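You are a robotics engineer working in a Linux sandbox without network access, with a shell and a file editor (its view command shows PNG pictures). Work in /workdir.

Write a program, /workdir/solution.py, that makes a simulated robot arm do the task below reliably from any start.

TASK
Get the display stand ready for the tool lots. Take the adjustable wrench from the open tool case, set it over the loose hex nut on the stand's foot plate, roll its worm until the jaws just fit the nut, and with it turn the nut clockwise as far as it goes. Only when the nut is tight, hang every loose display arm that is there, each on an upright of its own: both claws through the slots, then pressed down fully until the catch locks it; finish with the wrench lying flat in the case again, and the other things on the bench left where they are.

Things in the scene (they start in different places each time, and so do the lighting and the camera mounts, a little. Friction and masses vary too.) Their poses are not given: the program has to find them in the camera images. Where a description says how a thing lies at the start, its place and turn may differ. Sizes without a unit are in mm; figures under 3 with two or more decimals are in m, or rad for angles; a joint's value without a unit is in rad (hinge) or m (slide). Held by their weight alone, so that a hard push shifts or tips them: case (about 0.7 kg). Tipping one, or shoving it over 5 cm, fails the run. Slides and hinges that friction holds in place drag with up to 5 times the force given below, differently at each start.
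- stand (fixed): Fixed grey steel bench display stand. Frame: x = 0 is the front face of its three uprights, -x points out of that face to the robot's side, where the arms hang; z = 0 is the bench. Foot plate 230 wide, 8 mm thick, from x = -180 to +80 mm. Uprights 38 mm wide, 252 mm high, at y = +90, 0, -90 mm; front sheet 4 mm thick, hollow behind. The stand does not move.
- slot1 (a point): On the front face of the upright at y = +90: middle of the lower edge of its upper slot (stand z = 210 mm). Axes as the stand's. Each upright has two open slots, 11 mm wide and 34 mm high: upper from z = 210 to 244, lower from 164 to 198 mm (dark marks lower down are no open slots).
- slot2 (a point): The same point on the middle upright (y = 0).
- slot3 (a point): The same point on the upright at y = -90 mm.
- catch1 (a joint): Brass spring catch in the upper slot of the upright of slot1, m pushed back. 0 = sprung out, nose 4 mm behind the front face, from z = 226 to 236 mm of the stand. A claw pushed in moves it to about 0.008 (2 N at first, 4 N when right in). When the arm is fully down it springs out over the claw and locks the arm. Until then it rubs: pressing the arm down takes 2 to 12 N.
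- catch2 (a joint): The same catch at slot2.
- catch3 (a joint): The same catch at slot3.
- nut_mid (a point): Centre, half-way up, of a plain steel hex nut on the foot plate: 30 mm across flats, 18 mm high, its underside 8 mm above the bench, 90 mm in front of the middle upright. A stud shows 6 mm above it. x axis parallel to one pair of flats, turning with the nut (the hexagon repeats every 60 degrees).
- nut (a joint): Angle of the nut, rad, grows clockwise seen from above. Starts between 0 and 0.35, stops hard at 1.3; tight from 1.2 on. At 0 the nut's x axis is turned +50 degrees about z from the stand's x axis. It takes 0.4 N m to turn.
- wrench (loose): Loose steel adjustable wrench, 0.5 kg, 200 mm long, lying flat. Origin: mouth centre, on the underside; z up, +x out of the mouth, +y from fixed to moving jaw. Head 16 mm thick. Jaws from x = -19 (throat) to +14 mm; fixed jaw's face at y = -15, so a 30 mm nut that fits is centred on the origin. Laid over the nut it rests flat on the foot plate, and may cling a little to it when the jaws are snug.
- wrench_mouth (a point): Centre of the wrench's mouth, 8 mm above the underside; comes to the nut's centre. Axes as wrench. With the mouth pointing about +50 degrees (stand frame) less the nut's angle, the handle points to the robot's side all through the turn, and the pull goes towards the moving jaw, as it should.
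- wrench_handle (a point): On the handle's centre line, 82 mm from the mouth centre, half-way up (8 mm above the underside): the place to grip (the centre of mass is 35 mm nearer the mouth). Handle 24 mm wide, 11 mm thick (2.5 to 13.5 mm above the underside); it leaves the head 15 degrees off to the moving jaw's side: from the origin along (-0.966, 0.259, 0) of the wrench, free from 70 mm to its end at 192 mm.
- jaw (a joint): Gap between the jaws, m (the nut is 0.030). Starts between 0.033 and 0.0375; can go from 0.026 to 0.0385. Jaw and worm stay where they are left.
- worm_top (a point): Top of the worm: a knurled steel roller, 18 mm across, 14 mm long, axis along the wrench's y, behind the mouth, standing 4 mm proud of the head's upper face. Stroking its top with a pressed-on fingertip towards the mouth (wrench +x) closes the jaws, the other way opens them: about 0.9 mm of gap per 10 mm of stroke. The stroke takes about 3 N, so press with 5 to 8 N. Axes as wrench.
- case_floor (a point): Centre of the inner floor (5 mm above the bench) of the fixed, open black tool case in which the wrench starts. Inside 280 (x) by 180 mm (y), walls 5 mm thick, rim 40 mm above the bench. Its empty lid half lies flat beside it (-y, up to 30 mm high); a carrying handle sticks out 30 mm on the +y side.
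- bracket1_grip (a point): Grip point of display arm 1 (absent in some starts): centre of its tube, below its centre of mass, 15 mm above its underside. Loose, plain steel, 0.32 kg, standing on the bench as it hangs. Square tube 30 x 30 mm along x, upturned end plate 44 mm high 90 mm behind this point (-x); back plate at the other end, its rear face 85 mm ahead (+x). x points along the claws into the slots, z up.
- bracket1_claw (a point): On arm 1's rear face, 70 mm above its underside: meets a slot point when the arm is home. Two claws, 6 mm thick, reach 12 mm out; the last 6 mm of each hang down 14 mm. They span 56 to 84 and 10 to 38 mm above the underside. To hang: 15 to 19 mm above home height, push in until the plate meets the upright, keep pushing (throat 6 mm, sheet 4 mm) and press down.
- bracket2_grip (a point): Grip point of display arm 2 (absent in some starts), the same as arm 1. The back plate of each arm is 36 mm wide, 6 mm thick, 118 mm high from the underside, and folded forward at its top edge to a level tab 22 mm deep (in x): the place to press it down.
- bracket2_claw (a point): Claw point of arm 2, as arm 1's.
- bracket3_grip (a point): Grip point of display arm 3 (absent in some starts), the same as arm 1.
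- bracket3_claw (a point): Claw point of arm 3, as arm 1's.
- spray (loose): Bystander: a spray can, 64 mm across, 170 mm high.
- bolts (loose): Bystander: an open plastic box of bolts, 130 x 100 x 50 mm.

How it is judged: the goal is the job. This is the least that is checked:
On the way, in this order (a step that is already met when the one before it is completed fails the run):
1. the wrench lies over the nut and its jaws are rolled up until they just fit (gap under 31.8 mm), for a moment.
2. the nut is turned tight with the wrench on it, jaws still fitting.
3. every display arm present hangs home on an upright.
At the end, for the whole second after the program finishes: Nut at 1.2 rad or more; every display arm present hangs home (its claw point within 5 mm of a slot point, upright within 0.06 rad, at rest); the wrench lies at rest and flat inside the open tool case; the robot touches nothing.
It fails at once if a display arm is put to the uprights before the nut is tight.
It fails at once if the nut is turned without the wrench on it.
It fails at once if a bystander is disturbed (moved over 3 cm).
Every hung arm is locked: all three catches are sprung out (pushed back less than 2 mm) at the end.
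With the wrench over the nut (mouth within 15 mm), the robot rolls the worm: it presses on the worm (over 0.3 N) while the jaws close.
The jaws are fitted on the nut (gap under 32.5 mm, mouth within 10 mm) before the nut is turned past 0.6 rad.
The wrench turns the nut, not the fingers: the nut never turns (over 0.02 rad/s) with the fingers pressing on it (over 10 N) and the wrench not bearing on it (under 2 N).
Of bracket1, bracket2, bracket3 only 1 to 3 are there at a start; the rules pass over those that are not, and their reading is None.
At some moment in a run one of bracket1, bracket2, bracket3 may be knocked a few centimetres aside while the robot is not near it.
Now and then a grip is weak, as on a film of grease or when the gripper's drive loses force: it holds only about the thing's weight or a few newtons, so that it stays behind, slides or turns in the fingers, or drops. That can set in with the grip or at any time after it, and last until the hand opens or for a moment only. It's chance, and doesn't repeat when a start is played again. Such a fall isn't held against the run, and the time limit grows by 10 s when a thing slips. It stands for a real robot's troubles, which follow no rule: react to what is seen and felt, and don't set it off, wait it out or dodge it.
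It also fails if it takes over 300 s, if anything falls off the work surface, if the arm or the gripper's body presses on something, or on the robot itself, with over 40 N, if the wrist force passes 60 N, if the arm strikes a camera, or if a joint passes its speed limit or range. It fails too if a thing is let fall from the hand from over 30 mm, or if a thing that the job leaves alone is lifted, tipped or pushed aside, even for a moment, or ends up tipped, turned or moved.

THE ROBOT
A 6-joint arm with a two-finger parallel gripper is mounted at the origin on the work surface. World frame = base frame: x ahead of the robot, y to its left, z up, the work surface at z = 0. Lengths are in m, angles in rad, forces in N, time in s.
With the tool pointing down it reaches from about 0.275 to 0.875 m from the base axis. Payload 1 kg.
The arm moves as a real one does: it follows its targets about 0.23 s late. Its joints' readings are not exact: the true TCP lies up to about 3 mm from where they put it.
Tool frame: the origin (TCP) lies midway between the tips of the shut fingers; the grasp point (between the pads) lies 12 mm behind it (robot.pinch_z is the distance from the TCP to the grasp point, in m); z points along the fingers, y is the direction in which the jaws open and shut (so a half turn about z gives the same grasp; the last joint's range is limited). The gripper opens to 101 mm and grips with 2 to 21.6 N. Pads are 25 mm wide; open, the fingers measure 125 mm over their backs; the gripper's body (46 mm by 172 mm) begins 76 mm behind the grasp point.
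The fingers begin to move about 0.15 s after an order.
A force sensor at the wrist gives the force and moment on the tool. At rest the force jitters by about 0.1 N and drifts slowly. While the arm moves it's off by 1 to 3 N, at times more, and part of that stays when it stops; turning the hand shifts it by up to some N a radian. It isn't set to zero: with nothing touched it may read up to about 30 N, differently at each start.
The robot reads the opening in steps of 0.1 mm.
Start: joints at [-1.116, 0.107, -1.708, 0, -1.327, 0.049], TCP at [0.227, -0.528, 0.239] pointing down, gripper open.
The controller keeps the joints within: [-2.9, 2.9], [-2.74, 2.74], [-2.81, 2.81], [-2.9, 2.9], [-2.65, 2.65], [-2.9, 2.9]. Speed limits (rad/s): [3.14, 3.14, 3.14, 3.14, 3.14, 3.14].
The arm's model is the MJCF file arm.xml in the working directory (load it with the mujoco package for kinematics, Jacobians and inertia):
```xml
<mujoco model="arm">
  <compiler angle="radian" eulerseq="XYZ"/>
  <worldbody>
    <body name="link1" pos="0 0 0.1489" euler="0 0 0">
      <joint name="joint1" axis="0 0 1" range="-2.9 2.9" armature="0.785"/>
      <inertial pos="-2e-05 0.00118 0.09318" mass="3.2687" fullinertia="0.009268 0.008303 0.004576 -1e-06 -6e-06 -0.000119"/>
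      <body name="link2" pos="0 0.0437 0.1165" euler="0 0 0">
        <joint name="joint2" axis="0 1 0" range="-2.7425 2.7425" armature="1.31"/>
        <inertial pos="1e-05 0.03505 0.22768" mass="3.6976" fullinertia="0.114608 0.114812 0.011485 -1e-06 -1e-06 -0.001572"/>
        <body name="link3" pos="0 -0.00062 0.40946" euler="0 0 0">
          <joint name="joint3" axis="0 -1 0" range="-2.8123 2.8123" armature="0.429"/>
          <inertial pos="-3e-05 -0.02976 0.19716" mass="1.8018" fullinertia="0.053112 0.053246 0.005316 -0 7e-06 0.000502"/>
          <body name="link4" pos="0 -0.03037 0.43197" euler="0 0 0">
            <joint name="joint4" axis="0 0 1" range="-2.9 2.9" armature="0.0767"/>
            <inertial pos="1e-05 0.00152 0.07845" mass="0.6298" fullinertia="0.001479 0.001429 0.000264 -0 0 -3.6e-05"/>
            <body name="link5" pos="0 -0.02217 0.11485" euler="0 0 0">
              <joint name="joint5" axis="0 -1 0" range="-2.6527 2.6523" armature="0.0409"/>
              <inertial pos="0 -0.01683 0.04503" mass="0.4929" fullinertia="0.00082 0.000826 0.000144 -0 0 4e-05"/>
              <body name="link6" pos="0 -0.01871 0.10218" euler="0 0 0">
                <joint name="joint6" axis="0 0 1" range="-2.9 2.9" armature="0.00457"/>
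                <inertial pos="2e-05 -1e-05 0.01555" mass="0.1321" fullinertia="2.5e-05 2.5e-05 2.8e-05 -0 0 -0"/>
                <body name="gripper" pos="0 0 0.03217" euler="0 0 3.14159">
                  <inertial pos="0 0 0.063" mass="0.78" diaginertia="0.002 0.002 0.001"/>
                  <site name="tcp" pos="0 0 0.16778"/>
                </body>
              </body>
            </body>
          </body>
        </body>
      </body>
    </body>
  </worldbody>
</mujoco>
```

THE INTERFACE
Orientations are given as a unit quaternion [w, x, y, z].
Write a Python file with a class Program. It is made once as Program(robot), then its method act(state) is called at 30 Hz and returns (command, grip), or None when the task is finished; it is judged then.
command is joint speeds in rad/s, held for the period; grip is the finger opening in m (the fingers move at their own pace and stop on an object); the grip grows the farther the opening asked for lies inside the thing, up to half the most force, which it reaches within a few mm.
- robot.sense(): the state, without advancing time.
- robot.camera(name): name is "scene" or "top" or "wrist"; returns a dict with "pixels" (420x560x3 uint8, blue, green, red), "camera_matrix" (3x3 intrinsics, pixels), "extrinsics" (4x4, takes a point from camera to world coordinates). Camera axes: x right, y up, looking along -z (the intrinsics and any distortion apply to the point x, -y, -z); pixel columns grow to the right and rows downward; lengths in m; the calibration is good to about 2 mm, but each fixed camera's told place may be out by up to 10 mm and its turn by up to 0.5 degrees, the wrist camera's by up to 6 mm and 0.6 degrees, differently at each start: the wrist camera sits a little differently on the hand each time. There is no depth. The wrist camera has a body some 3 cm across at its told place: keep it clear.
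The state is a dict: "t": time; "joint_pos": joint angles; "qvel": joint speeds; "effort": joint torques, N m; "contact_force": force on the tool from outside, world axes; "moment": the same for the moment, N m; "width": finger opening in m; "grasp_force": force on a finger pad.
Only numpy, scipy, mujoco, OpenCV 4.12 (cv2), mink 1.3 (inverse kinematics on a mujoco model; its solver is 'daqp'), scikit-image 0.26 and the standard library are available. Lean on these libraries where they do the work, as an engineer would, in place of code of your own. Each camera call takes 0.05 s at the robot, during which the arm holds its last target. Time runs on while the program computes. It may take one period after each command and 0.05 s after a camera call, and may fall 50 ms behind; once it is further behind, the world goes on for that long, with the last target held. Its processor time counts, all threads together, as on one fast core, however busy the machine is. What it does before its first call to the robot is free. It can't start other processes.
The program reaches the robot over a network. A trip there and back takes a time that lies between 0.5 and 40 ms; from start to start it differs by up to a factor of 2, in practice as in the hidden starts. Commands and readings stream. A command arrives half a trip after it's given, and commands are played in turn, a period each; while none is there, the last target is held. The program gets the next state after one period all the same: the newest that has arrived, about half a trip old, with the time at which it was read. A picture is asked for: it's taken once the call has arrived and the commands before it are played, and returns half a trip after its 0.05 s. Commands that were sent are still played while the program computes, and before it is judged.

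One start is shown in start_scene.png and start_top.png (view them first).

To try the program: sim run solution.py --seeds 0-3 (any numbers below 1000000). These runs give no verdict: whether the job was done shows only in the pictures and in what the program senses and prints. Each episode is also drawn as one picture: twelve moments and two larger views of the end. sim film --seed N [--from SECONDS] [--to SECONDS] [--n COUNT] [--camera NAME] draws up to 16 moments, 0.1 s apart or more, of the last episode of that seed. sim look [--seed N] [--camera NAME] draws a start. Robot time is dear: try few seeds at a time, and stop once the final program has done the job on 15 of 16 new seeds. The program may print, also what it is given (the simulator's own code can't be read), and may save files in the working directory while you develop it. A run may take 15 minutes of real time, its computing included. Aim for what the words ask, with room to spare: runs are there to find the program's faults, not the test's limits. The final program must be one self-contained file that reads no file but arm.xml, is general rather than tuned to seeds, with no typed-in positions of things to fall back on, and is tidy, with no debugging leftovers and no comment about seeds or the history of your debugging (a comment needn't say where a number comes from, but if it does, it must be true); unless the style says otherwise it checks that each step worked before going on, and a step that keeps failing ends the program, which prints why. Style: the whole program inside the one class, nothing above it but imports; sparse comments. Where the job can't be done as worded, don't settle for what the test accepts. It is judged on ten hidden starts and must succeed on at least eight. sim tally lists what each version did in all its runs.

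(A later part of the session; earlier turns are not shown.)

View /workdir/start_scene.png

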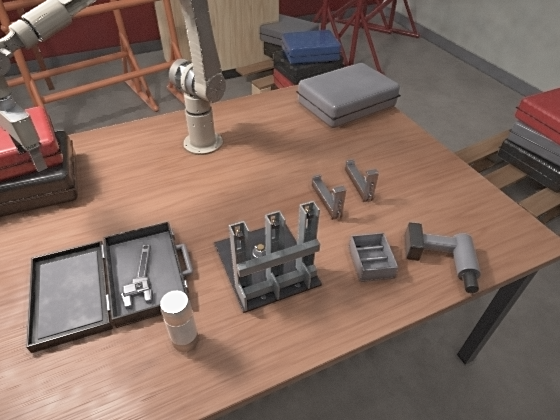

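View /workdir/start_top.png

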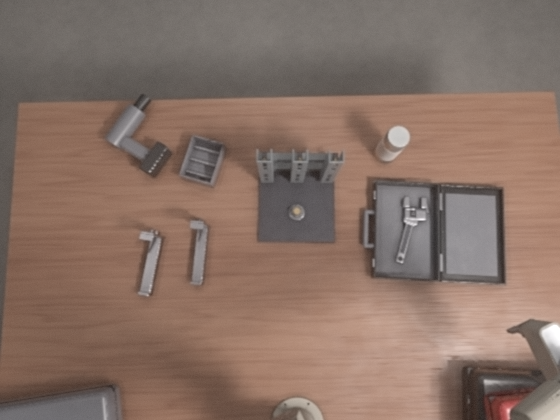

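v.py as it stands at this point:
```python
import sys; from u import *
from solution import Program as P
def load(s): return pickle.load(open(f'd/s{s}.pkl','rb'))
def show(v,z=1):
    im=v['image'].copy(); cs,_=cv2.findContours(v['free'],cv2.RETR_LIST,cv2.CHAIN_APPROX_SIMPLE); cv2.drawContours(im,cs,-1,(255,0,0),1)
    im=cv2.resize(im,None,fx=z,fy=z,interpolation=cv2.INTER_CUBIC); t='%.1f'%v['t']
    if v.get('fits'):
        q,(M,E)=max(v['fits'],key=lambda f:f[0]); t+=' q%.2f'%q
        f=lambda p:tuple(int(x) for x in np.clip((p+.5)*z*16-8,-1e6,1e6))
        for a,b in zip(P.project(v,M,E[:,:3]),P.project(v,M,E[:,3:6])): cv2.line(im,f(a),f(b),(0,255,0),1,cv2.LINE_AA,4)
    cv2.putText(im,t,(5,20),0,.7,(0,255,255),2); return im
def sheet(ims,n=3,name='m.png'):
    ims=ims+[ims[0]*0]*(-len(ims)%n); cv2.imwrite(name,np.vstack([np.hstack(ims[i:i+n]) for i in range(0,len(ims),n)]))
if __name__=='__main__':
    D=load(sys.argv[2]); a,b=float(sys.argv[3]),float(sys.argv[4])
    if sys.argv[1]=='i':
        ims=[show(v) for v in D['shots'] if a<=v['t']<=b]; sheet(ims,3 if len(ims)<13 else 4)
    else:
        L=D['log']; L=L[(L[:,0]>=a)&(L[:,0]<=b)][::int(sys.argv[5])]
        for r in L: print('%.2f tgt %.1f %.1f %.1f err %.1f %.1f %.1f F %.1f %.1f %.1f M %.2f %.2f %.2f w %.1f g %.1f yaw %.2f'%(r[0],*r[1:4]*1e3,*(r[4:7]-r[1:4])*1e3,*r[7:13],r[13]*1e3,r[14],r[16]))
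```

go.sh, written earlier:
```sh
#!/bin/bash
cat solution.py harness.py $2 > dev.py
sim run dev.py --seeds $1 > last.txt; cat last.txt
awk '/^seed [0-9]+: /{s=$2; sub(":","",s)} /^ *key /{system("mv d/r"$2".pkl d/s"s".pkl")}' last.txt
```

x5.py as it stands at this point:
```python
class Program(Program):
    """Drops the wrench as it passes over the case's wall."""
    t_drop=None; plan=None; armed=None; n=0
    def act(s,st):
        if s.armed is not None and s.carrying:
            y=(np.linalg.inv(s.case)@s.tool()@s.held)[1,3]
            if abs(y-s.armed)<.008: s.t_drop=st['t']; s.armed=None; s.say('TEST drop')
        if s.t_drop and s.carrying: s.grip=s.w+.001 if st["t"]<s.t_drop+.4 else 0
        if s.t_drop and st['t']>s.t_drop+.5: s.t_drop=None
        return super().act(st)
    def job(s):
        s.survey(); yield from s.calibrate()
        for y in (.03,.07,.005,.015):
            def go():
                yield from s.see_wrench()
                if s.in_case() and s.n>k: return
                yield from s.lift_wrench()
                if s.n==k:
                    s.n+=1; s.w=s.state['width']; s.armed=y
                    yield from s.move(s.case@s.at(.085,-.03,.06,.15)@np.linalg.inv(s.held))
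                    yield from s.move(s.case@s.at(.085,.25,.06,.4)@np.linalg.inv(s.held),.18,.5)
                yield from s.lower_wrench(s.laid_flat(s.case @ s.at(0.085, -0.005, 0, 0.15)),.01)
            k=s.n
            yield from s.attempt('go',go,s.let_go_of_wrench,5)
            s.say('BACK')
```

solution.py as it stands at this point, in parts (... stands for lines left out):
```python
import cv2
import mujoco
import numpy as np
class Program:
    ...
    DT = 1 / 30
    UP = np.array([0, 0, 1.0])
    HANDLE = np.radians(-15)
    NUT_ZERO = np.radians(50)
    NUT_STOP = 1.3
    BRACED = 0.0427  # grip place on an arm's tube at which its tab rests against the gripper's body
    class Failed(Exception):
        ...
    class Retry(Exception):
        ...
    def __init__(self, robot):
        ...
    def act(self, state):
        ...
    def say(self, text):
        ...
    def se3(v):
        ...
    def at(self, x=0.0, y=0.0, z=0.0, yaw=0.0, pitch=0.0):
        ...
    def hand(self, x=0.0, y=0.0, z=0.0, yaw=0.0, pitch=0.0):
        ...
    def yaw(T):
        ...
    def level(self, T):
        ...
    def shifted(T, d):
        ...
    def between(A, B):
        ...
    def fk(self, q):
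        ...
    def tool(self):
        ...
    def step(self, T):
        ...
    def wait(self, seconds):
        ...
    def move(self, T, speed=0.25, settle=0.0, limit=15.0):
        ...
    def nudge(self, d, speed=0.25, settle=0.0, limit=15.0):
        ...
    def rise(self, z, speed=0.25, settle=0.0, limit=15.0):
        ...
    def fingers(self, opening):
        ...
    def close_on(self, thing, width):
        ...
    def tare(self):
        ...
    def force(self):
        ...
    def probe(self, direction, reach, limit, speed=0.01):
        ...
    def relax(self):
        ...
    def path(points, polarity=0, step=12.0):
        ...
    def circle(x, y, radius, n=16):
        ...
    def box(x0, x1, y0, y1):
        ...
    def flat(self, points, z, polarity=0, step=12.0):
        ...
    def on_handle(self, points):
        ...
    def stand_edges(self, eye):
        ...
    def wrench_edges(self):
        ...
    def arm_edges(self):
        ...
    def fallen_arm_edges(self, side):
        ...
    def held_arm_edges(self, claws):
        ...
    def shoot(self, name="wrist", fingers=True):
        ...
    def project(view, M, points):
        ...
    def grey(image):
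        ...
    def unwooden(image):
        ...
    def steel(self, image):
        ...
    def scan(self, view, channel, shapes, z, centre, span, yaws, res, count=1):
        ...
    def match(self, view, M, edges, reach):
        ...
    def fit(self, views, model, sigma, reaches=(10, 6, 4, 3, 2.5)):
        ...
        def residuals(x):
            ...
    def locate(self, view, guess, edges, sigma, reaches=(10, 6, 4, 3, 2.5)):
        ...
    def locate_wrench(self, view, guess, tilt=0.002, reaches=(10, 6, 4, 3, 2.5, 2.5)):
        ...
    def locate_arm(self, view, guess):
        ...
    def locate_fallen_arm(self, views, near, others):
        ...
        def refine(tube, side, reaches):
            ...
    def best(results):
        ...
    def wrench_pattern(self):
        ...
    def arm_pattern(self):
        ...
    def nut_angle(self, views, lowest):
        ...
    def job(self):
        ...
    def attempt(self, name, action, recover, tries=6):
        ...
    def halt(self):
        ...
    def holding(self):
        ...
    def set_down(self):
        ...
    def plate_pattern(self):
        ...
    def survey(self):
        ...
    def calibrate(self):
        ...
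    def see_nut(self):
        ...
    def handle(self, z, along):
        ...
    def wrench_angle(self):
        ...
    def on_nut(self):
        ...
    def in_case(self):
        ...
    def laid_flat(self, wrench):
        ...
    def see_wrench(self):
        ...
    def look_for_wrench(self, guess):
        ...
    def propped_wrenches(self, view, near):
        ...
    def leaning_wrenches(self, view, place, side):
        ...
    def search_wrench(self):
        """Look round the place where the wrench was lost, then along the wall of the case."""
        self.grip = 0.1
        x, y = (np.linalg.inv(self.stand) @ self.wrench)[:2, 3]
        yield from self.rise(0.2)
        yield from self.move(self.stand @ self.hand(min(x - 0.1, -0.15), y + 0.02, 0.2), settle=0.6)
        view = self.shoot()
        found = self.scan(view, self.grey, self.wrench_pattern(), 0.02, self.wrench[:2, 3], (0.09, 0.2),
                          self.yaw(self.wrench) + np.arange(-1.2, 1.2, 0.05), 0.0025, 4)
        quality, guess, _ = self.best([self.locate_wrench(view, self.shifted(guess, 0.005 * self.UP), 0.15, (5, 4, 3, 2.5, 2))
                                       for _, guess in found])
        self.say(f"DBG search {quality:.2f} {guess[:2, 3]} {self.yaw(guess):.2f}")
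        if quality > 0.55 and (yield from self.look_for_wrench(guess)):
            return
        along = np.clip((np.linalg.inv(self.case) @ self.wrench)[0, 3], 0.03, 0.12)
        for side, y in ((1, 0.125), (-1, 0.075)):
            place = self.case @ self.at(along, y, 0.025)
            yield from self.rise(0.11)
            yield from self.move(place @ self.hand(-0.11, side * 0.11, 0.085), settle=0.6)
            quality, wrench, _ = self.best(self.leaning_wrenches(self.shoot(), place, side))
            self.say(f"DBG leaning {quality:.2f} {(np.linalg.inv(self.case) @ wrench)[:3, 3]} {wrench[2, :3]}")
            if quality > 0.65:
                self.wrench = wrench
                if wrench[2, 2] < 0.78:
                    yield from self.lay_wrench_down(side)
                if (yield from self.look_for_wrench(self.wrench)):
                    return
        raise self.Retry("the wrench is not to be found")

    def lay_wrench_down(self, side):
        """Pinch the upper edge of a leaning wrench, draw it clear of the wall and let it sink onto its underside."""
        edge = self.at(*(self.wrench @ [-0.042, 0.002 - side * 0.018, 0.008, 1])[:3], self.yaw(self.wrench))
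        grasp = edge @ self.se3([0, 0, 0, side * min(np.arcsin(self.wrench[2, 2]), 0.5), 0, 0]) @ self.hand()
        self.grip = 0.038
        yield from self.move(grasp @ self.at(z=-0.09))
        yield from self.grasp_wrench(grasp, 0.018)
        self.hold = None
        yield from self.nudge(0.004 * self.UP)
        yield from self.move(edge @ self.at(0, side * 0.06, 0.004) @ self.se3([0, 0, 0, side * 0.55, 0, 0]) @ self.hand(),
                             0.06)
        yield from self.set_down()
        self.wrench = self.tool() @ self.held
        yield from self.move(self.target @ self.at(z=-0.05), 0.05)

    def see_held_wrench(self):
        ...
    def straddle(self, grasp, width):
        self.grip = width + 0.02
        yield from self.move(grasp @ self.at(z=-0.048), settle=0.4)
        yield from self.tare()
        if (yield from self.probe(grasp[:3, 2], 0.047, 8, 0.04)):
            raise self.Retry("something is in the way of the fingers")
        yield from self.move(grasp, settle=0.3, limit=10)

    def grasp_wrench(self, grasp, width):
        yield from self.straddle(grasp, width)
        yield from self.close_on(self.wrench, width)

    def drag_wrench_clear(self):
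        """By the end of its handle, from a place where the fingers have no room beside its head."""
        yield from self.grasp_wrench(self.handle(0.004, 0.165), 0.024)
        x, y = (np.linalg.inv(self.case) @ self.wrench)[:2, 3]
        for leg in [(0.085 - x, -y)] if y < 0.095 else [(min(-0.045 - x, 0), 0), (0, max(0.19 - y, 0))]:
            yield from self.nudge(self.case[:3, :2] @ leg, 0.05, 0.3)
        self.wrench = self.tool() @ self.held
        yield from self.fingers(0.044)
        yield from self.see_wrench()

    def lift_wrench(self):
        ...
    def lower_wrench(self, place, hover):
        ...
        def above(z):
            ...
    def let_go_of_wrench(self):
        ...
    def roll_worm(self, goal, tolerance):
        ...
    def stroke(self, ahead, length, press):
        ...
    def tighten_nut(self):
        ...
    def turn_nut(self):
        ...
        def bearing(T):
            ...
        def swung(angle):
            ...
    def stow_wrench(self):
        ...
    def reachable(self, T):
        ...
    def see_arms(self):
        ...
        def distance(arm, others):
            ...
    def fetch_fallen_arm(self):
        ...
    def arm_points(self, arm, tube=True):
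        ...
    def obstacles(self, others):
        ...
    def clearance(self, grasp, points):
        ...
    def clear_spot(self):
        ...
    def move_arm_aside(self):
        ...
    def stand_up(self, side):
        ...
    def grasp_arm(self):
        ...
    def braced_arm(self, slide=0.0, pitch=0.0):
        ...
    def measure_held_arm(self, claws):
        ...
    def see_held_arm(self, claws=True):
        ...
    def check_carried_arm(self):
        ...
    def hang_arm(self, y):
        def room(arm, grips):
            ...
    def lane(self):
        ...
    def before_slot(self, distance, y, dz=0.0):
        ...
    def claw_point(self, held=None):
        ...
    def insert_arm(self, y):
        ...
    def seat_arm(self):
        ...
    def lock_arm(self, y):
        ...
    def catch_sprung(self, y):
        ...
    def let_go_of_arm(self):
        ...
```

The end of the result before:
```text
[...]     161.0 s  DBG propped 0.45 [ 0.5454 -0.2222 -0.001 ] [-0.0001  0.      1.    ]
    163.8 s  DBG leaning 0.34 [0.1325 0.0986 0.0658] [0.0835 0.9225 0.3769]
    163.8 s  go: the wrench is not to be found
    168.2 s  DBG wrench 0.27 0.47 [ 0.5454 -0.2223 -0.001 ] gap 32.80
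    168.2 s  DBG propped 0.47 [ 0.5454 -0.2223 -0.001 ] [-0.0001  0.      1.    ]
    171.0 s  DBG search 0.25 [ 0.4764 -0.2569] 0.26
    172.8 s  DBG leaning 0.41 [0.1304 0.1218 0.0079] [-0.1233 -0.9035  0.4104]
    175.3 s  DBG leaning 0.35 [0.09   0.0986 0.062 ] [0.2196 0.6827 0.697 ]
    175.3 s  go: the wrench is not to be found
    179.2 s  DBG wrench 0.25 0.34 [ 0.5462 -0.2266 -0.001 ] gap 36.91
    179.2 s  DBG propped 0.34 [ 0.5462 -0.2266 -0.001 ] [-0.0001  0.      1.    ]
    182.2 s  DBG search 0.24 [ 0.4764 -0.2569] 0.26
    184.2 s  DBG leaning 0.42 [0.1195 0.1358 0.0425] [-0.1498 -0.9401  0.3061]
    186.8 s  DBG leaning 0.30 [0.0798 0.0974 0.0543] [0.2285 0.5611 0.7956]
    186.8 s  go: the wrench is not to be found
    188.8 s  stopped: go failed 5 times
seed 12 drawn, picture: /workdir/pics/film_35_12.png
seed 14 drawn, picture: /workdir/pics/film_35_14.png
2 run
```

```bash
cd /workdir && python v.py l 12 16 18.6 4; echo; python v.py l 14 36.5 41.6 6; echo;  python v.py l 12 167 169.3 4; echo; python v.py l 12 173.5 176 4; python - <<'E'
from v import *
ims=[show(v) for s,a,b in ((14,138,164),(12,165,166)) for v in load(s)['shots'] if a<=v['t']<=b]; sheet(ims)
E
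sim film --seed 14 --from 152 --to 160 --n 12 --camera wrist
```

View /workdir/m.png

```text
16.02 tgt 532.4 -396.0 20.3 err 0.1 -0.1 12.0 F 0.7 0.2 -0.2 M -0.97 0.33 0.09 w 86.0 g 0.0 yaw -0.10
16.15 tgt 532.4 -396.0 14.9 err 0.1 -0.1 11.9 F 0.5 -0.4 0.3 M -0.95 0.33 0.10 w 86.0 g 0.0 yaw -0.10
16.28 tgt 532.4 -396.0 9.6 err 0.1 -0.1 11.9 F 0.4 -0.1 0.5 M -0.96 0.35 0.09 w 86.0 g 0.0 yaw -0.10
16.42 tgt 532.4 -396.0 6.8 err 0.1 -0.1 9.4 F 0.3 0.1 -0.1 M -0.95 0.31 0.11 w 86.0 g 0.0 yaw -0.10
16.55 tgt 532.4 -396.0 5.7 err -0.0 -0.0 5.2 F 0.4 0.3 0.5 M -0.95 0.33 0.09 w 86.0 g 0.0 yaw -0.10
16.68 tgt 532.4 -396.0 5.6 err -0.2 0.1 2.1 F 0.6 -0.0 0.4 M -0.94 0.33 0.09 w 86.0 g 0.0 yaw -0.10
16.82 tgt 532.4 -396.0 5.6 err 0.1 -0.1 1.1 F 0.1 -0.1 0.7 M -0.96 0.33 0.10 w 86.0 g 0.0 yaw -0.10
16.95 tgt 532.4 -396.0 5.6 err 0.1 -0.1 0.5 F 0.5 0.1 0.4 M -0.96 0.34 0.09 w 86.0 g 0.0 yaw -0.10
17.08 tgt 532.4 -396.0 5.6 err 0.1 -0.1 0.3 F 0.3 -0.1 0.1 M -0.96 0.33 0.10 w 86.0 g 0.0 yaw -0.10
17.22 tgt 532.4 -396.0 5.6 err 0.1 -0.1 0.2 F 0.0 -0.0 -0.0 M -0.96 0.33 0.10 w 80.2 g 0.0 yaw -0.10
17.35 tgt 532.4 -396.0 5.6 err 0.0 -0.1 0.1 F 0.2 0.1 0.1 M -0.96 0.33 0.11 w 66.0 g 10.8 yaw -0.10
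17.48 tgt 532.4 -396.0 5.6 err 0.0 -0.1 0.1 F -0.1 -0.2 -0.1 M -0.96 0.32 0.11 w 66.0 g 10.8 yaw -0.10
17.62 tgt 532.4 -396.0 5.8 err -0.0 -0.1 -0.1 F -0.2 -0.2 0.2 M -0.96 0.34 0.14 w 66.0 g 10.8 yaw -0.10
17.75 tgt 532.4 -396.0 8.1 err -0.0 -0.1 -2.4 F -0.2 -0.1 0.3 M -0.96 0.32 0.15 w 66.0 g 10.8 yaw -0.10
17.88 tgt 532.4 -396.0 12.9 err -0.0 -0.1 -7.2 F 0.2 -0.5 0.2 M -0.99 0.30 0.16 w 66.0 g 10.8 yaw -0.10
18.02 tgt 532.4 -396.0 19.2 err -0.6 0.1 -13.4 F 1.3 -1.5 -3.4 M -1.15 0.12 0.08 w 66.0 g 10.8 yaw -0.10
18.15 tgt 532.4 -396.0 25.0 err -3.4 2.7 -17.1 F 0.1 -0.2 -5.0 M -0.97 0.34 0.11 w 66.0 g 10.8 yaw -0.10
18.28 tgt 532.4 -396.0 28.6 err -3.1 2.6 -14.1 F 0.2 0.9 -4.5 M -0.86 0.37 0.11 w 65.8 g 10.8 yaw -0.10
18.42 tgt 532.4 -396.0 29.3 err 0.3 -0.4 -5.0 F 0.1 0.2 -0.1 M -0.97 0.31 0.10 w 47.8 g 0.0 yaw -0.10
18.55 tgt 532.4 -396.0 29.3 err 3.6 -2.5 3.0 F 0.0 -0.2 1.1 M -0.96 0.30 0.08 w 10.1 g 0.0 yaw -0.10

36.52 tgt 386.7 -255.2 3.2 err -0.0 -0.0 5.0 F 0.6 0.3 -0.2 M -0.14 0.05 -0.24 w 44.0 g 0.0 yaw 0.12
36.73 tgt 386.7 -255.2 3.1 err 0.1 -0.1 1.5 F 0.2 0.1 -0.3 M -0.14 0.05 -0.24 w 44.0 g 0.0 yaw 0.12
36.92 tgt 386.7 -255.2 3.1 err 0.1 -0.1 0.4 F -0.1 0.0 0.1 M -0.13 0.05 -0.24 w 44.0 g 0.0 yaw 0.12
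37.12 tgt 386.7 -255.2 3.1 err 0.1 -0.1 0.2 F 0.5 0.1 -0.1 M -0.13 0.05 -0.23 w 43.4 g 0.0 yaw 0.12
37.33 tgt 386.7 -255.2 3.1 err 0.0 -0.1 0.1 F 0.2 -0.1 0.1 M -0.13 0.04 -0.20 w 24.0 g 10.8 yaw 0.12
37.52 tgt 386.7 -255.2 3.1 err 0.0 0.1 0.0 F -0.0 0.4 0.4 M -0.07 0.03 -0.16 w 24.0 g 10.8 yaw 0.12
37.73 tgt 385.5 -255.2 3.1 err 1.2 0.1 0.0 F -0.1 0.7 0.3 M -0.06 0.02 -0.14 w 24.0 g 10.8 yaw 0.12
37.92 tgt 381.1 -255.3 3.1 err 5.6 0.3 -0.1 F 1.3 0.6 0.5 M 0.02 -0.14 -0.12 w 24.0 g 10.8 yaw 0.12
38.12 tgt 372.4 -255.5 3.1 err 12.2 0.1 0.1 F 3.0 0.6 -0.3 M 0.04 -0.43 -0.17 w 24.0 g 10.8 yaw 0.12
38.33 tgt 359.5 -255.7 3.1 err 17.2 -0.1 0.1 F 2.5 -0.1 -0.3 M -0.08 -0.44 -0.24 w 24.0 g 10.8 yaw 0.12
38.52 tgt 343.2 -256.1 3.1 err 22.1 0.0 0.3 F 2.9 0.5 -1.0 M -0.13 -0.40 -0.25 w 24.0 g 10.8 yaw 0.12
38.73 tgt 324.9 -256.4 3.1 err 25.5 0.2 0.4 F 3.1 0.2 -1.2 M -0.12 -0.36 -0.26 w 24.0 g 10.8 yaw 0.12
38.92 tgt 306.3 -256.8 3.1 err 26.7 0.3 0.4 F 2.8 0.9 0.0 M -0.10 -0.46 -0.25 w 24.0 g 10.8 yaw 0.12
39.12 tgt 289.2 -257.1 3.1 err 25.7 0.2 0.6 F 3.3 -0.5 -1.4 M -0.11 -0.38 -0.24 w 24.0 g 10.8 yaw 0.12
39.33 tgt 275.0 -257.4 3.1 err 22.4 -0.0 0.5 F 2.9 0.5 0.1 M -0.08 -0.48 -0.25 w 24.0 g 10.8 yaw 0.12
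39.52 tgt 264.8 -257.6 3.1 err 17.3 -0.2 0.6 F 3.2 0.0 0.7 M -0.10 -0.48 -0.25 w 24.0 g 10.8 yaw 0.12
39.73 tgt 259.0 -257.7 3.1 err 11.0 -0.1 0.4 F 3.2 -0.3 0.4 M -0.12 -0.50 -0.25 w 24.0 g 10.8 yaw 0.12
39.92 tgt 256.9 -257.8 3.1 err 5.2 -0.1 0.2 F 2.6 0.1 -0.1 M -0.13 -0.50 -0.26 w 24.0 g 10.8 yaw 0.12
40.12 tgt 256.8 -257.8 3.1 err 1.5 -0.0 0.1 F 2.7 -0.3 0.0 M -0.12 -0.50 -0.25 w 24.0 g 10.8 yaw 0.12
40.33 tgt 256.8 -257.8 3.1 err 0.4 -0.0 0.0 F 3.1 0.1 0.2 M -0.12 -0.51 -0.26 w 24.0 g 10.8 yaw 0.12
40.52 tgt 256.7 -256.2 3.1 err 0.2 -1.7 0.0 F 2.8 0.2 0.1 M -0.14 -0.51 -0.25 w 24.0 g 10.8 yaw 0.12
40.73 tgt 256.5 -245.6 3.1 err -0.1 -11.8 0.1 F 2.7 -1.0 0.1 M -0.24 -0.39 -0.31 w 24.0 g 10.8 yaw 0.12
40.92 tgt 256.1 -227.5 3.1 err -1.0 -23.3 0.0 F 0.3 -3.0 0.5 M -0.65 0.05 -0.49 w 24.5 g 10.9 yaw 0.12
41.12 tgt 255.8 -211.2 3.1 err -0.6 -24.1 -0.0 F -0.3 -3.1 0.4 M -0.72 0.16 -0.55 w 26.9 g 11.2 yaw 0.12
41.33 tgt 255.7 -204.0 3.1 err 0.3 -14.5 0.2 F 0.6 -2.9 0.3 M -0.73 0.10 -0.59 w 29.5 g 11.5 yaw 0.12
41.52 tgt 255.7 -203.7 3.1 err 0.4 -4.0 0.3 F 0.4 -2.5 0.2 M -0.69 0.03 -0.57 w 30.1 g 11.2 yaw 0.12

167.00 tgt 536.8 -239.3 61.0 err -15.2 -2.8 -3.0 F 0.9 0.8 0.7 M -0.25 0.13 -0.08 w 86.0 g 0.0 yaw 0.09
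167.13 tgt 536.8 -239.3 61.0 err -5.5 -0.1 -2.7 F 0.2 -0.3 0.9 M -0.15 0.13 -0.14 w 86.0 g 0.0 yaw 0.09
167.27 tgt 536.8 -239.3 61.0 err -1.2 0.4 -1.3 F -0.5 0.5 1.1 M -0.13 0.13 -0.15 w 86.0 g 0.0 yaw 0.09
167.40 tgt 536.8 -239.3 61.0 err -0.2 -0.1 -0.3 F 0.3 -0.1 0.7 M -0.12 0.12 -0.18 w 86.0 g 0.0 yaw 0.09
167.53 tgt 536.8 -240.1 59.9 err 0.0 0.5 1.1 F 0.0 0.2 0.1 M -0.12 0.12 -0.18 w 86.0 g 0.0 yaw 0.09
167.67 tgt 536.7 -243.2 55.5 err 0.1 3.6 5.5 F 0.2 0.2 0.2 M -0.11 0.13 -0.18 w 86.0 g 0.0 yaw 0.09
167.80 tgt 536.7 -246.3 51.2 err 0.7 6.3 8.6 F -0.0 0.5 0.0 M -0.11 0.11 -0.17 w 86.0 g 0.0 yaw 0.09
167.93 tgt 536.6 -249.4 46.9 err 0.3 7.0 9.2 F -0.1 0.0 0.2 M -0.11 0.13 -0.17 w 86.0 g 0.0 yaw 0.09
168.07 tgt 536.6 -252.5 42.5 err 0.2 7.1 9.4 F -0.1 0.2 0.6 M -0.10 0.12 -0.18 w 86.0 g 0.0 yaw 0.09
168.20 tgt 536.6 -255.6 38.2 err 0.1 7.0 9.5 F 0.3 -0.4 0.1 M -0.10 0.12 -0.17 w 86.0 g 0.0 yaw 0.09
168.33 tgt 536.5 -258.7 33.9 err 0.1 6.9 9.6 F 0.4 -0.2 -0.0 M -0.11 0.12 -0.18 w 86.0 g 0.0 yaw 0.09
168.47 tgt 536.5 -261.8 29.5 err 0.0 6.9 9.5 F -0.5 -0.0 0.9 M -0.10 0.12 -0.17 w 86.0 g 0.0 yaw 0.09
168.60 tgt 536.4 -264.9 25.2 err -0.2 7.0 9.4 F 0.4 -0.4 0.1 M -0.11 0.12 -0.19 w 86.0 g 0.0 yaw 0.09
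168.73 tgt 536.4 -266.6 22.9 err -0.4 5.5 7.2 F 0.0 0.2 0.6 M -0.11 0.12 -0.17 w 86.0 g 0.0 yaw 0.09
168.87 tgt 536.4 -267.2 22.1 err 0.6 3.5 6.3 F -2.2 3.4 7.2 M 0.08 0.45 -0.33 w 86.0 g 3.3 yaw 0.09
169.00 tgt 536.6 -266.8 23.0 err 1.3 1.8 5.3 F -3.9 6.4 11.2 M 0.32 0.85 -0.47 w 86.0 g 5.6 yaw 0.09
169.13 tgt 537.4 -265.0 27.3 err 1.0 -0.7 1.0 F -4.6 7.5 12.7 M 0.35 0.96 -0.52 w 86.0 g 6.4 yaw 0.09
169.27 tgt 537.6 -264.6 28.3 err 0.8 -1.1 -0.0 F -3.9 6.2 11.1 M 0.28 0.84 -0.47 w 86.0 g 5.4 yaw 0.09

173.52 tgt 419.1 -218.1 49.0 err 40.9 -24.0 10.7 F 0.0 -1.8 0.9 M -0.76 0.30 0.11 w 48.6 g 0.0 yaw -0.12
173.65 tgt 415.3 -216.2 48.1 err 25.1 -16.1 6.5 F -0.1 0.6 1.3 M -0.52 0.24 0.09 w 44.2 g 0.0 yaw -0.12
173.78 tgt 415.3 -216.2 48.1 err 8.3 -5.6 0.6 F -1.3 2.1 -1.1 M -0.25 0.24 0.03 w 44.0 g 0.0 yaw -0.12
173.92 tgt 415.3 -216.2 48.1 err 3.4 -1.1 0.1 F -0.6 0.6 0.3 M -0.19 0.19 0.02 w 44.0 g 0.0 yaw -0.12
174.05 tgt 415.3 -216.2 48.1 err 3.1 0.0 1.1 F -0.4 0.2 0.1 M -0.17 0.19 0.03 w 44.0 g 0.0 yaw -0.12
174.18 tgt 415.3 -216.2 48.1 err 2.0 -0.1 1.1 F -0.3 -0.1 0.0 M -0.17 0.19 0.01 w 44.0 g 0.0 yaw -0.12
174.32 tgt 415.3 -217.7 45.9 err 1.3 1.4 3.2 F 0.3 -0.0 0.2 M -0.16 0.18 0.01 w 44.0 g 0.0 yaw -0.12
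174.45 tgt 415.3 -220.8 41.6 err 0.8 4.3 7.1 F -0.1 -0.1 -0.1 M -0.15 0.17 0.00 w 44.0 g 0.0 yaw -0.12
174.58 tgt 415.3 -223.8 37.2 err 0.8 6.3 9.1 F -0.2 -0.1 0.5 M -0.16 0.18 0.02 w 44.0 g 0.0 yaw -0.12
174.72 tgt 415.2 -226.9 32.9 err 0.3 6.9 9.4 F 0.1 -0.7 0.4 M -0.14 0.17 0.03 w 44.0 g 0.0 yaw -0.12
174.85 tgt 415.2 -230.0 28.5 err 0.2 6.9 9.6 F 0.1 -0.2 -0.3 M -0.16 0.17 0.02 w 44.0 g 0.0 yaw -0.12
174.98 tgt 415.2 -233.1 24.2 err 0.2 6.9 9.7 F -0.0 0.3 -0.1 M -0.13 0.16 0.00 w 44.0 g 0.0 yaw -0.12
175.12 tgt 415.1 -236.2 19.8 err 0.2 6.8 9.7 F 0.3 -0.1 -0.4 M -0.15 0.17 0.02 w 44.0 g 0.0 yaw -0.12
175.25 tgt 415.1 -239.2 15.4 err 0.1 6.8 9.7 F -0.5 -0.3 -0.1 M -0.15 0.17 0.02 w 44.0 g 0.0 yaw -0.12
175.38 tgt 415.1 -242.3 11.1 err -0.0 6.8 9.6 F 0.2 0.2 0.1 M -0.15 0.17 0.02 w 44.0 g 0.0 yaw -0.12
175.52 tgt 415.0 -243.3 9.7 err -0.2 4.9 6.9 F -1.6 4.5 5.7 M 0.13 0.36 -0.09 w 44.0 g 3.4 yaw -0.12
175.65 tgt 415.2 -242.9 10.6 err 1.2 1.7 5.8 F -4.0 9.0 15.4 M 0.16 0.97 -0.38 w 44.0 g 7.6 yaw -0.12
175.78 tgt 415.6 -240.6 15.3 err 1.6 -2.0 0.9 F -5.6 11.6 18.6 M 0.22 1.26 -0.53 w 44.0 g 9.4 yaw -0.12
175.92 tgt 415.7 -240.0 16.5 err 1.5 -2.6 -0.1 F -4.7 8.4 14.7 M 0.02 1.01 -0.40 w 44.0 g 7.4 yaw -0.12
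picture: /workdir/pics/part_4_14.png
```

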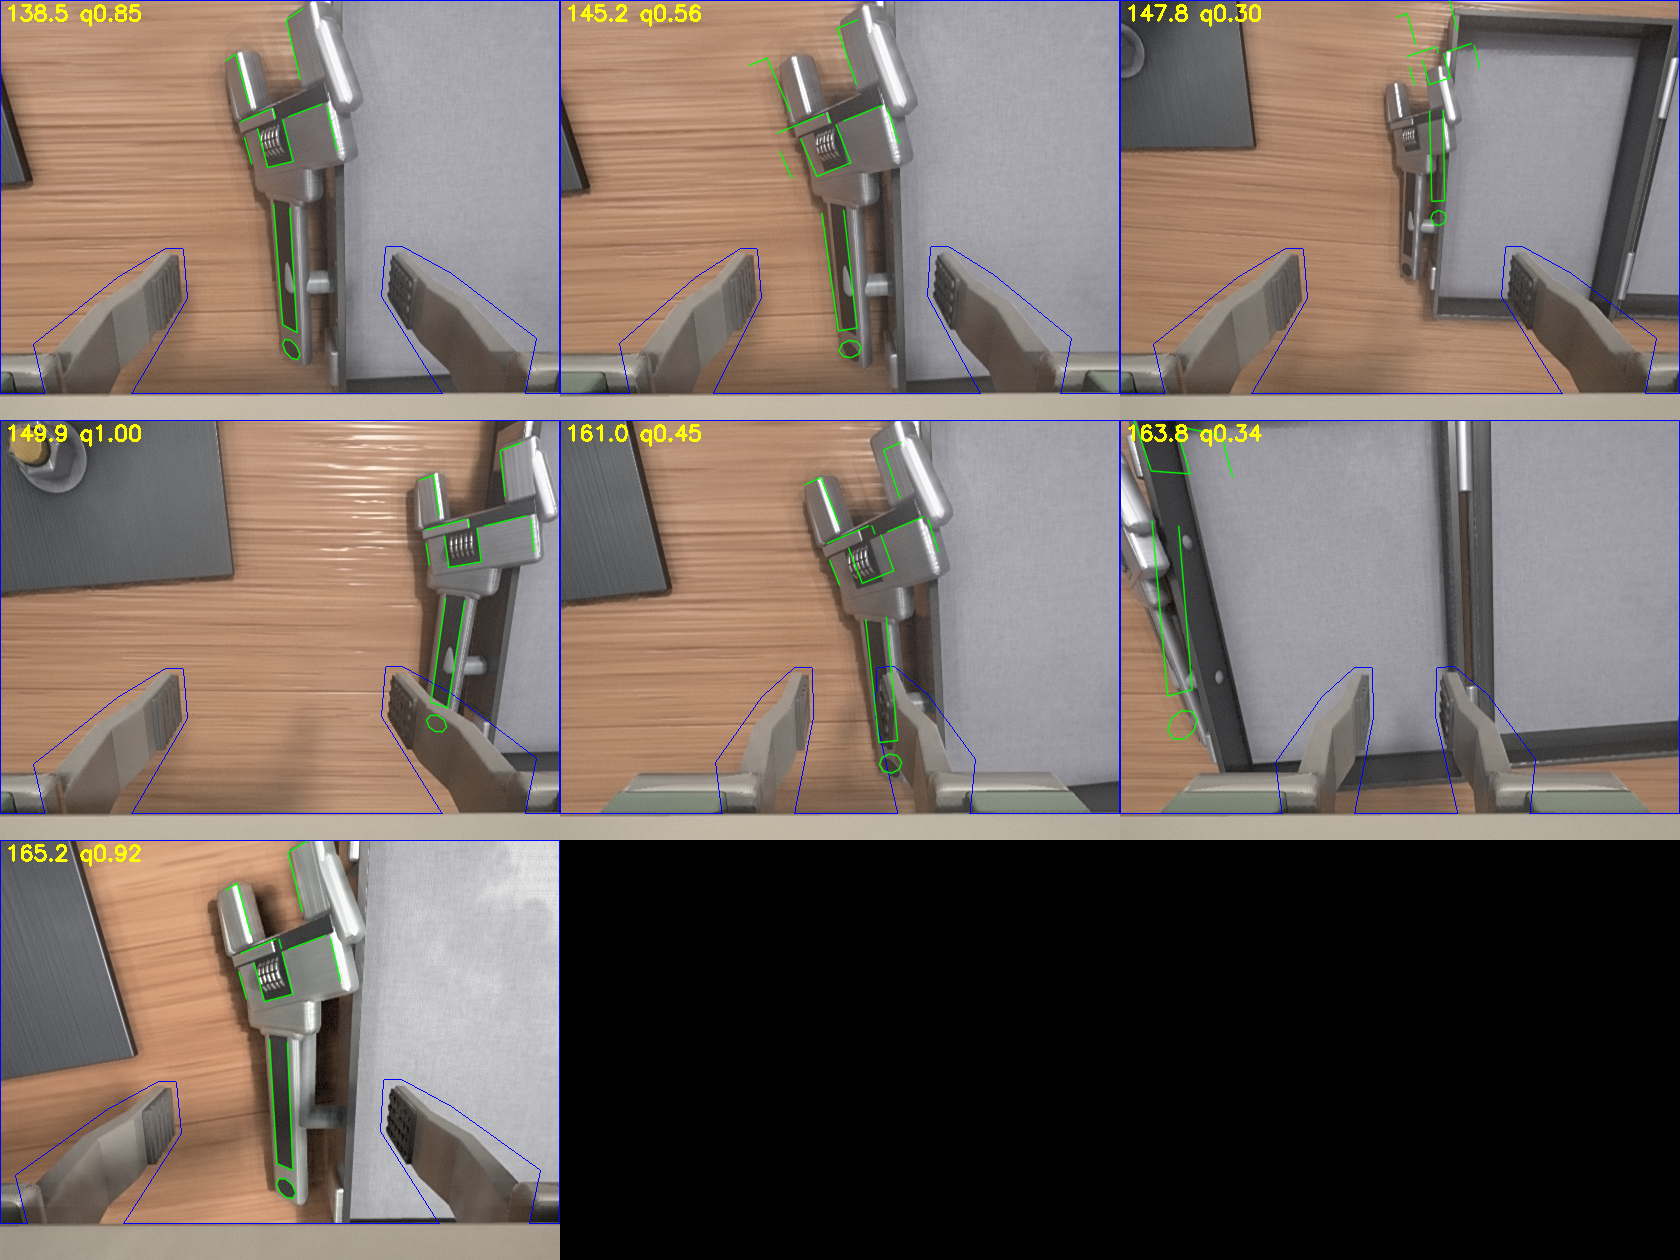

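```bash
cd /workdir && python - <<'E'
s=open('solution.py').read()
a=s.index("        if (yield from self.probe(grasp[:3, 2], 0.047, 8, 0.04)):"); b=s.index("    def grasp_wrench(self, grasp, width):")
s=s[:a]+'''        if not (yield from self.probe(grasp[:3, 2], 0.047, 8, 0.04)):
            yield from self.move(grasp, settle=0.3, limit=30)
        if -self.force() @ grasp[:3, 2] > 5:
            short = (grasp - self.tool())[:3, 3] @ grasp[:3, 2]
            if short > 0.01:
                raise self.Retry("something is in the way of the fingers")
            yield from self.move(grasp @ self.at(z=-short - 0.001), settle=0.4, limit=30)

'''+s[b:]
s=s.replace('''                self.wrench = wrench
                if wrench[2, 2] < 0.78:
                    yield from self.lay_wrench_down(side)
                if (yield from self.look_for_wrench(self.wrench)):
                    return
''','''                self.wrench = wrench
                if wrench[2, 2] > 0.64:
                    return
                yield from self.lay_wrench_down(side)
                if (yield from self.look_for_wrench(self.wrench)):
                    return
''')
s=s.replace('''0.008, 1])[:3], self.yaw(self.wrench))
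''','''0.008, 1])[:3], self.yaw(self.wrench))
        edge[2, 3] = max(edge[2, 3], 0.047)
''')
s=s.replace('''        yield from self.nudge(0.004 * self.UP)
        yield from self.move(edge @ self.at(0, side * 0.06, 0.004)''','''        yield from self.nudge(0.008 * self.UP)
        yield from self.move(edge @ self.at(0, side * 0.06, 0.008)''')
s=s.replace('''0.165), 0.024)
''','''0.165), 0.024)
        self.hold = None
''')
open('solution.py','w').write(s)
E
sed -i 's/for y in (.03,.07,.005,.015):/for y in (.015,.07,.01):/' x5.py; ./go.sh 12,14 x5.py | grep -v "DBG held"
```

```text
seed 12: ran (121.04 s, 12.44 s of it while the program computed)
  peaks (forces smoothed over 0.04 s; joint_speed as a share of its limit): {'wrist_N': 18.6, 'joint_speed': 0.69}
  printed:
    key 45566360
      0.0 s  DBG stand 0.95 wrench 0.52 case 0.70 arms [0.91, 0.91, 0.61]
     10.6 s  DBG calibrated 0.91 [-3.7239 -0.7762 -1.6684  0.6993  1.6961  7.9106 -0.6085 -2.7539 -4.1555  4.5364 -5.9198 -5.9794] nut 0.33
     13.8 s  DBG wrench 0.62 0.92 [ 0.574  -0.4021  0.0035] gap 33.72
     20.7 s  TEST drop
     21.4 s  go: the grip has slipped
     23.7 s  DBG wrench 0.23 0.28 [ 0.5596 -0.1431  0.0065] gap 29.72
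     23.7 s  DBG propped 0.53 [ 0.5652 -0.1524  0.0339] [-0.0713 -0.0154  0.9973]
     26.5 s  DBG search 0.83 [ 0.577  -0.2626] 0.10
     29.1 s  DBG wrench 0.35 0.51 [ 0.5803 -0.261  -0.0015] gap 30.87
     29.1 s  DBG propped 0.92 [ 0.5781 -0.2665  0.0179] [-0.0768 -0.5751  0.8144]
     43.0 s  BACK
     44.5 s  DBG wrench 0.64 0.93 [ 0.5609 -0.3775  0.0035] gap 33.58
     51.5 s  TEST drop
     52.2 s  go: the grip has slipped
     54.5 s  DBG wrench 0.20 0.24 [ 0.567  -0.1461  0.0065] gap 31.49
     54.5 s  DBG propped 0.24 [ 0.567  -0.1461  0.0065] [-0.  0.  1.]
     57.3 s  DBG search 0.93 [ 0.5902 -0.1934] 0.16
     59.2 s  DBG wrench 0.64 0.90 [ 0.59   -0.1939 -0.0015] gap 33.63
     71.7 s  BACK
     73.2 s  DBG wrench 0.65 0.93 [ 0.561  -0.3774  0.0035] gap 33.68
     80.0 s  TEST drop
     80.8 s  go: the grip has slipped
     83.0 s  DBG wrench 0.25 0.28 [ 0.5595 -0.1427  0.0065] gap 29.44
     83.0 s  DBG propped 0.53 [ 0.5614 -0.1493  0.0298] [-0.2677  0.0238  0.9632]
     85.7 s  DBG search 0.76 [ 0.5743 -0.2747] 0.09
     88.3 s  DBG wrench 0.32 0.42 [ 0.5707 -0.2841  0.0035] gap 36.78
     88.3 s  DBG propped 0.42 [ 0.5707 -0.2841  0.0035] [-0. -0.  1.]
     91.0 s  DBG leaning 1.00 [0.0858 0.0941 0.0231] [-0.092  -0.6911  0.7169]
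     97.0 s  go: the grip has slipped
     99.5 s  DBG wrench 0.33 0.38 [ 0.5751 -0.2784 -0.0015] gap 34.27
     99.5 s  DBG propped 0.38 [ 0.5751 -0.2784 -0.0015] [ 0. -0.  1.]
    102.2 s  DBG search 0.36 [ 0.5349 -0.4748] 0.11
    104.7 s  DBG leaning 1.00 [0.0853 0.0926 0.0215] [-0.0803 -0.6676  0.7402]
    119.7 s  BACK
seed 14: ran (137.0 s, 21.42 s of it while the program computed)
  peaks (forces smoothed over 0.04 s; joint_speed as a share of its limit): {'wrist_N': 12.23, 'joint_speed': 0.69}
  printed:
    key 39084720
      0.0 s  DBG stand 0.94 wrench 0.68 case 0.79 arms [0.92, 0.59, 0.58]
     10.4 s  DBG calibrated 0.92 [  0.2737  -2.485   -1.1276   0.8267   0.8338 -14.0919  -2.2251   1.2824  -0.636    0.917   -4.8793  -8.0086] nut 0.25
     13.8 s  DBG wrench 0.61 1.00 [ 0.5624 -0.3986  0.004 ] gap 34.47
     20.7 s  TEST drop
     21.4 s  go: the grip has slipped
     23.7 s  DBG wrench 0.23 0.15 [ 0.5472 -0.1218 -0.0011] gap 34.50
     23.7 s  DBG propped 0.15 [ 0.5472 -0.1218 -0.0011] [ 0. -0.  1.]
     26.7 s  DBG search 0.80 [ 0.5496 -0.2622] 0.25
     29.2 s  DBG wrench 0.27 0.39 [ 0.5508 -0.2633 -0.0011] gap 35.99
     29.2 s  DBG propped 0.51 [ 0.5522 -0.261   0.0156] [-0.0076 -0.1414  0.9899]
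     32.0 s  DBG leaning 0.80 [0.0843 0.1078 0.0393] [-0.135  -0.833   0.5365]
     37.5 s  go: the fingers did not close on the right place
     39.9 s  DBG wrench 0.23 0.35 [ 0.5501 -0.2636 -0.001 ] gap 38.75
     39.9 s  DBG propped 0.97 [ 0.5517 -0.2614  0.0243] [-0.0715 -0.6396  0.7654]
     54.1 s  BACK
     55.6 s  DBG wrench 0.61 0.98 [ 0.5537 -0.3768  0.004 ] gap 34.53
     62.6 s  TEST drop
     63.4 s  go: the grip has slipped
     65.7 s  DBG wrench 0.26 0.28 [ 0.5352 -0.1439 -0.001 ] gap 34.88
     65.7 s  DBG propped 0.39 [ 0.5333 -0.1436  0.0046] [-0.2033 -0.0098  0.9791]
     68.6 s  DBG search 1.00 [ 0.5526 -0.1899] 0.34
     70.6 s  DBG wrench 0.59 0.98 [ 0.5527 -0.1904 -0.001 ] gap 34.41
     82.3 s  BACK
     83.8 s  DBG wrench 0.60 0.98 [ 0.554  -0.3769  0.004 ] gap 34.55
     90.6 s  TEST drop
     91.4 s  go: the grip has slipped
     93.7 s  DBG wrench 0.23 0.10 [ 0.5481 -0.1222 -0.0011] gap 34.68
     93.7 s  DBG propped 0.17 [ 0.5269 -0.1343  0.0274] [-0.0025  0.4368  0.8996]
     96.2 s  DBG search 0.35 [ 0.5739 -0.1584] 1.57
     98.0 s  DBG leaning 0.50 [0.1636 0.1138 0.0494] [-0.2828 -0.9564  0.0731]
    100.4 s  DBG leaning 0.42 [0.0974 0.07   0.055 ] [0.1686 0.6303 0.7578]
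    100.4 s  go: the wrench is not to be found
    104.1 s  DBG wrench 0.12 0.07 [ 0.5484 -0.1211 -0.0011] gap 33.70
    104.1 s  DBG propped 0.19 [ 0.5652 -0.1412  0.0336] [-0.0197  0.4186  0.908 ]
    106.7 s  DBG search 0.35 [ 0.574  -0.1582] 1.57
    108.7 s  DBG leaning 0.46 [0.1635 0.1052 0.0488] [-0.2924 -0.9462  0.1387]
    111.4 s  DBG leaning 0.41 [0.0931 0.0714 0.0513] [0.1738 0.6194 0.7656]
    111.4 s  go: the wrench is not to be found
    115.1 s  DBG wrench 0.12 0.12 [ 0.5249 -0.1389 -0.0011] gap 34.50
    115.1 s  DBG propped 0.20 [ 0.5377 -0.168  -0.0064] [-0.234   0.0282  0.9718]
    118.0 s  DBG search 0.36 [ 0.5737 -0.1555] 1.57
    119.8 s  DBG leaning 0.38 [0.1508 0.1147 0.0625] [-0.3377 -0.839   0.4267]
    122.3 s  DBG leaning 0.36 [0.0926 0.0708 0.0461] [-0.0146  0.5344  0.8451]
    122.3 s  go: the wrench is not to be found
    125.9 s  DBG wrench 0.12 0.08 [ 0.5251 -0.139  -0.0011] gap 34.15
    125.9 s  DBG propped 0.24 [ 0.5435 -0.1586  0.0155] [0.2236 0.1455 0.9638]
    128.8 s  DBG search 0.36 [ 0.5735 -0.1573] 1.57
    131.2 s  DBG leaning 0.42 [0.1643 0.1054 0.0485] [-0.2799 -0.9484  0.1492]
    134.1 s  DBG leaning 0.38 [0.0907 0.0676 0.0512] [-0.036   0.5346  0.8444]
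    134.1 s  go: the wrench is not to be found
    135.7 s  stopped: go failed 5 times
seed 12 drawn, picture: /workdir/pics/film_37_12.png
seed 14 drawn, picture: /workdir/pics/film_37_14.png
2 run
```

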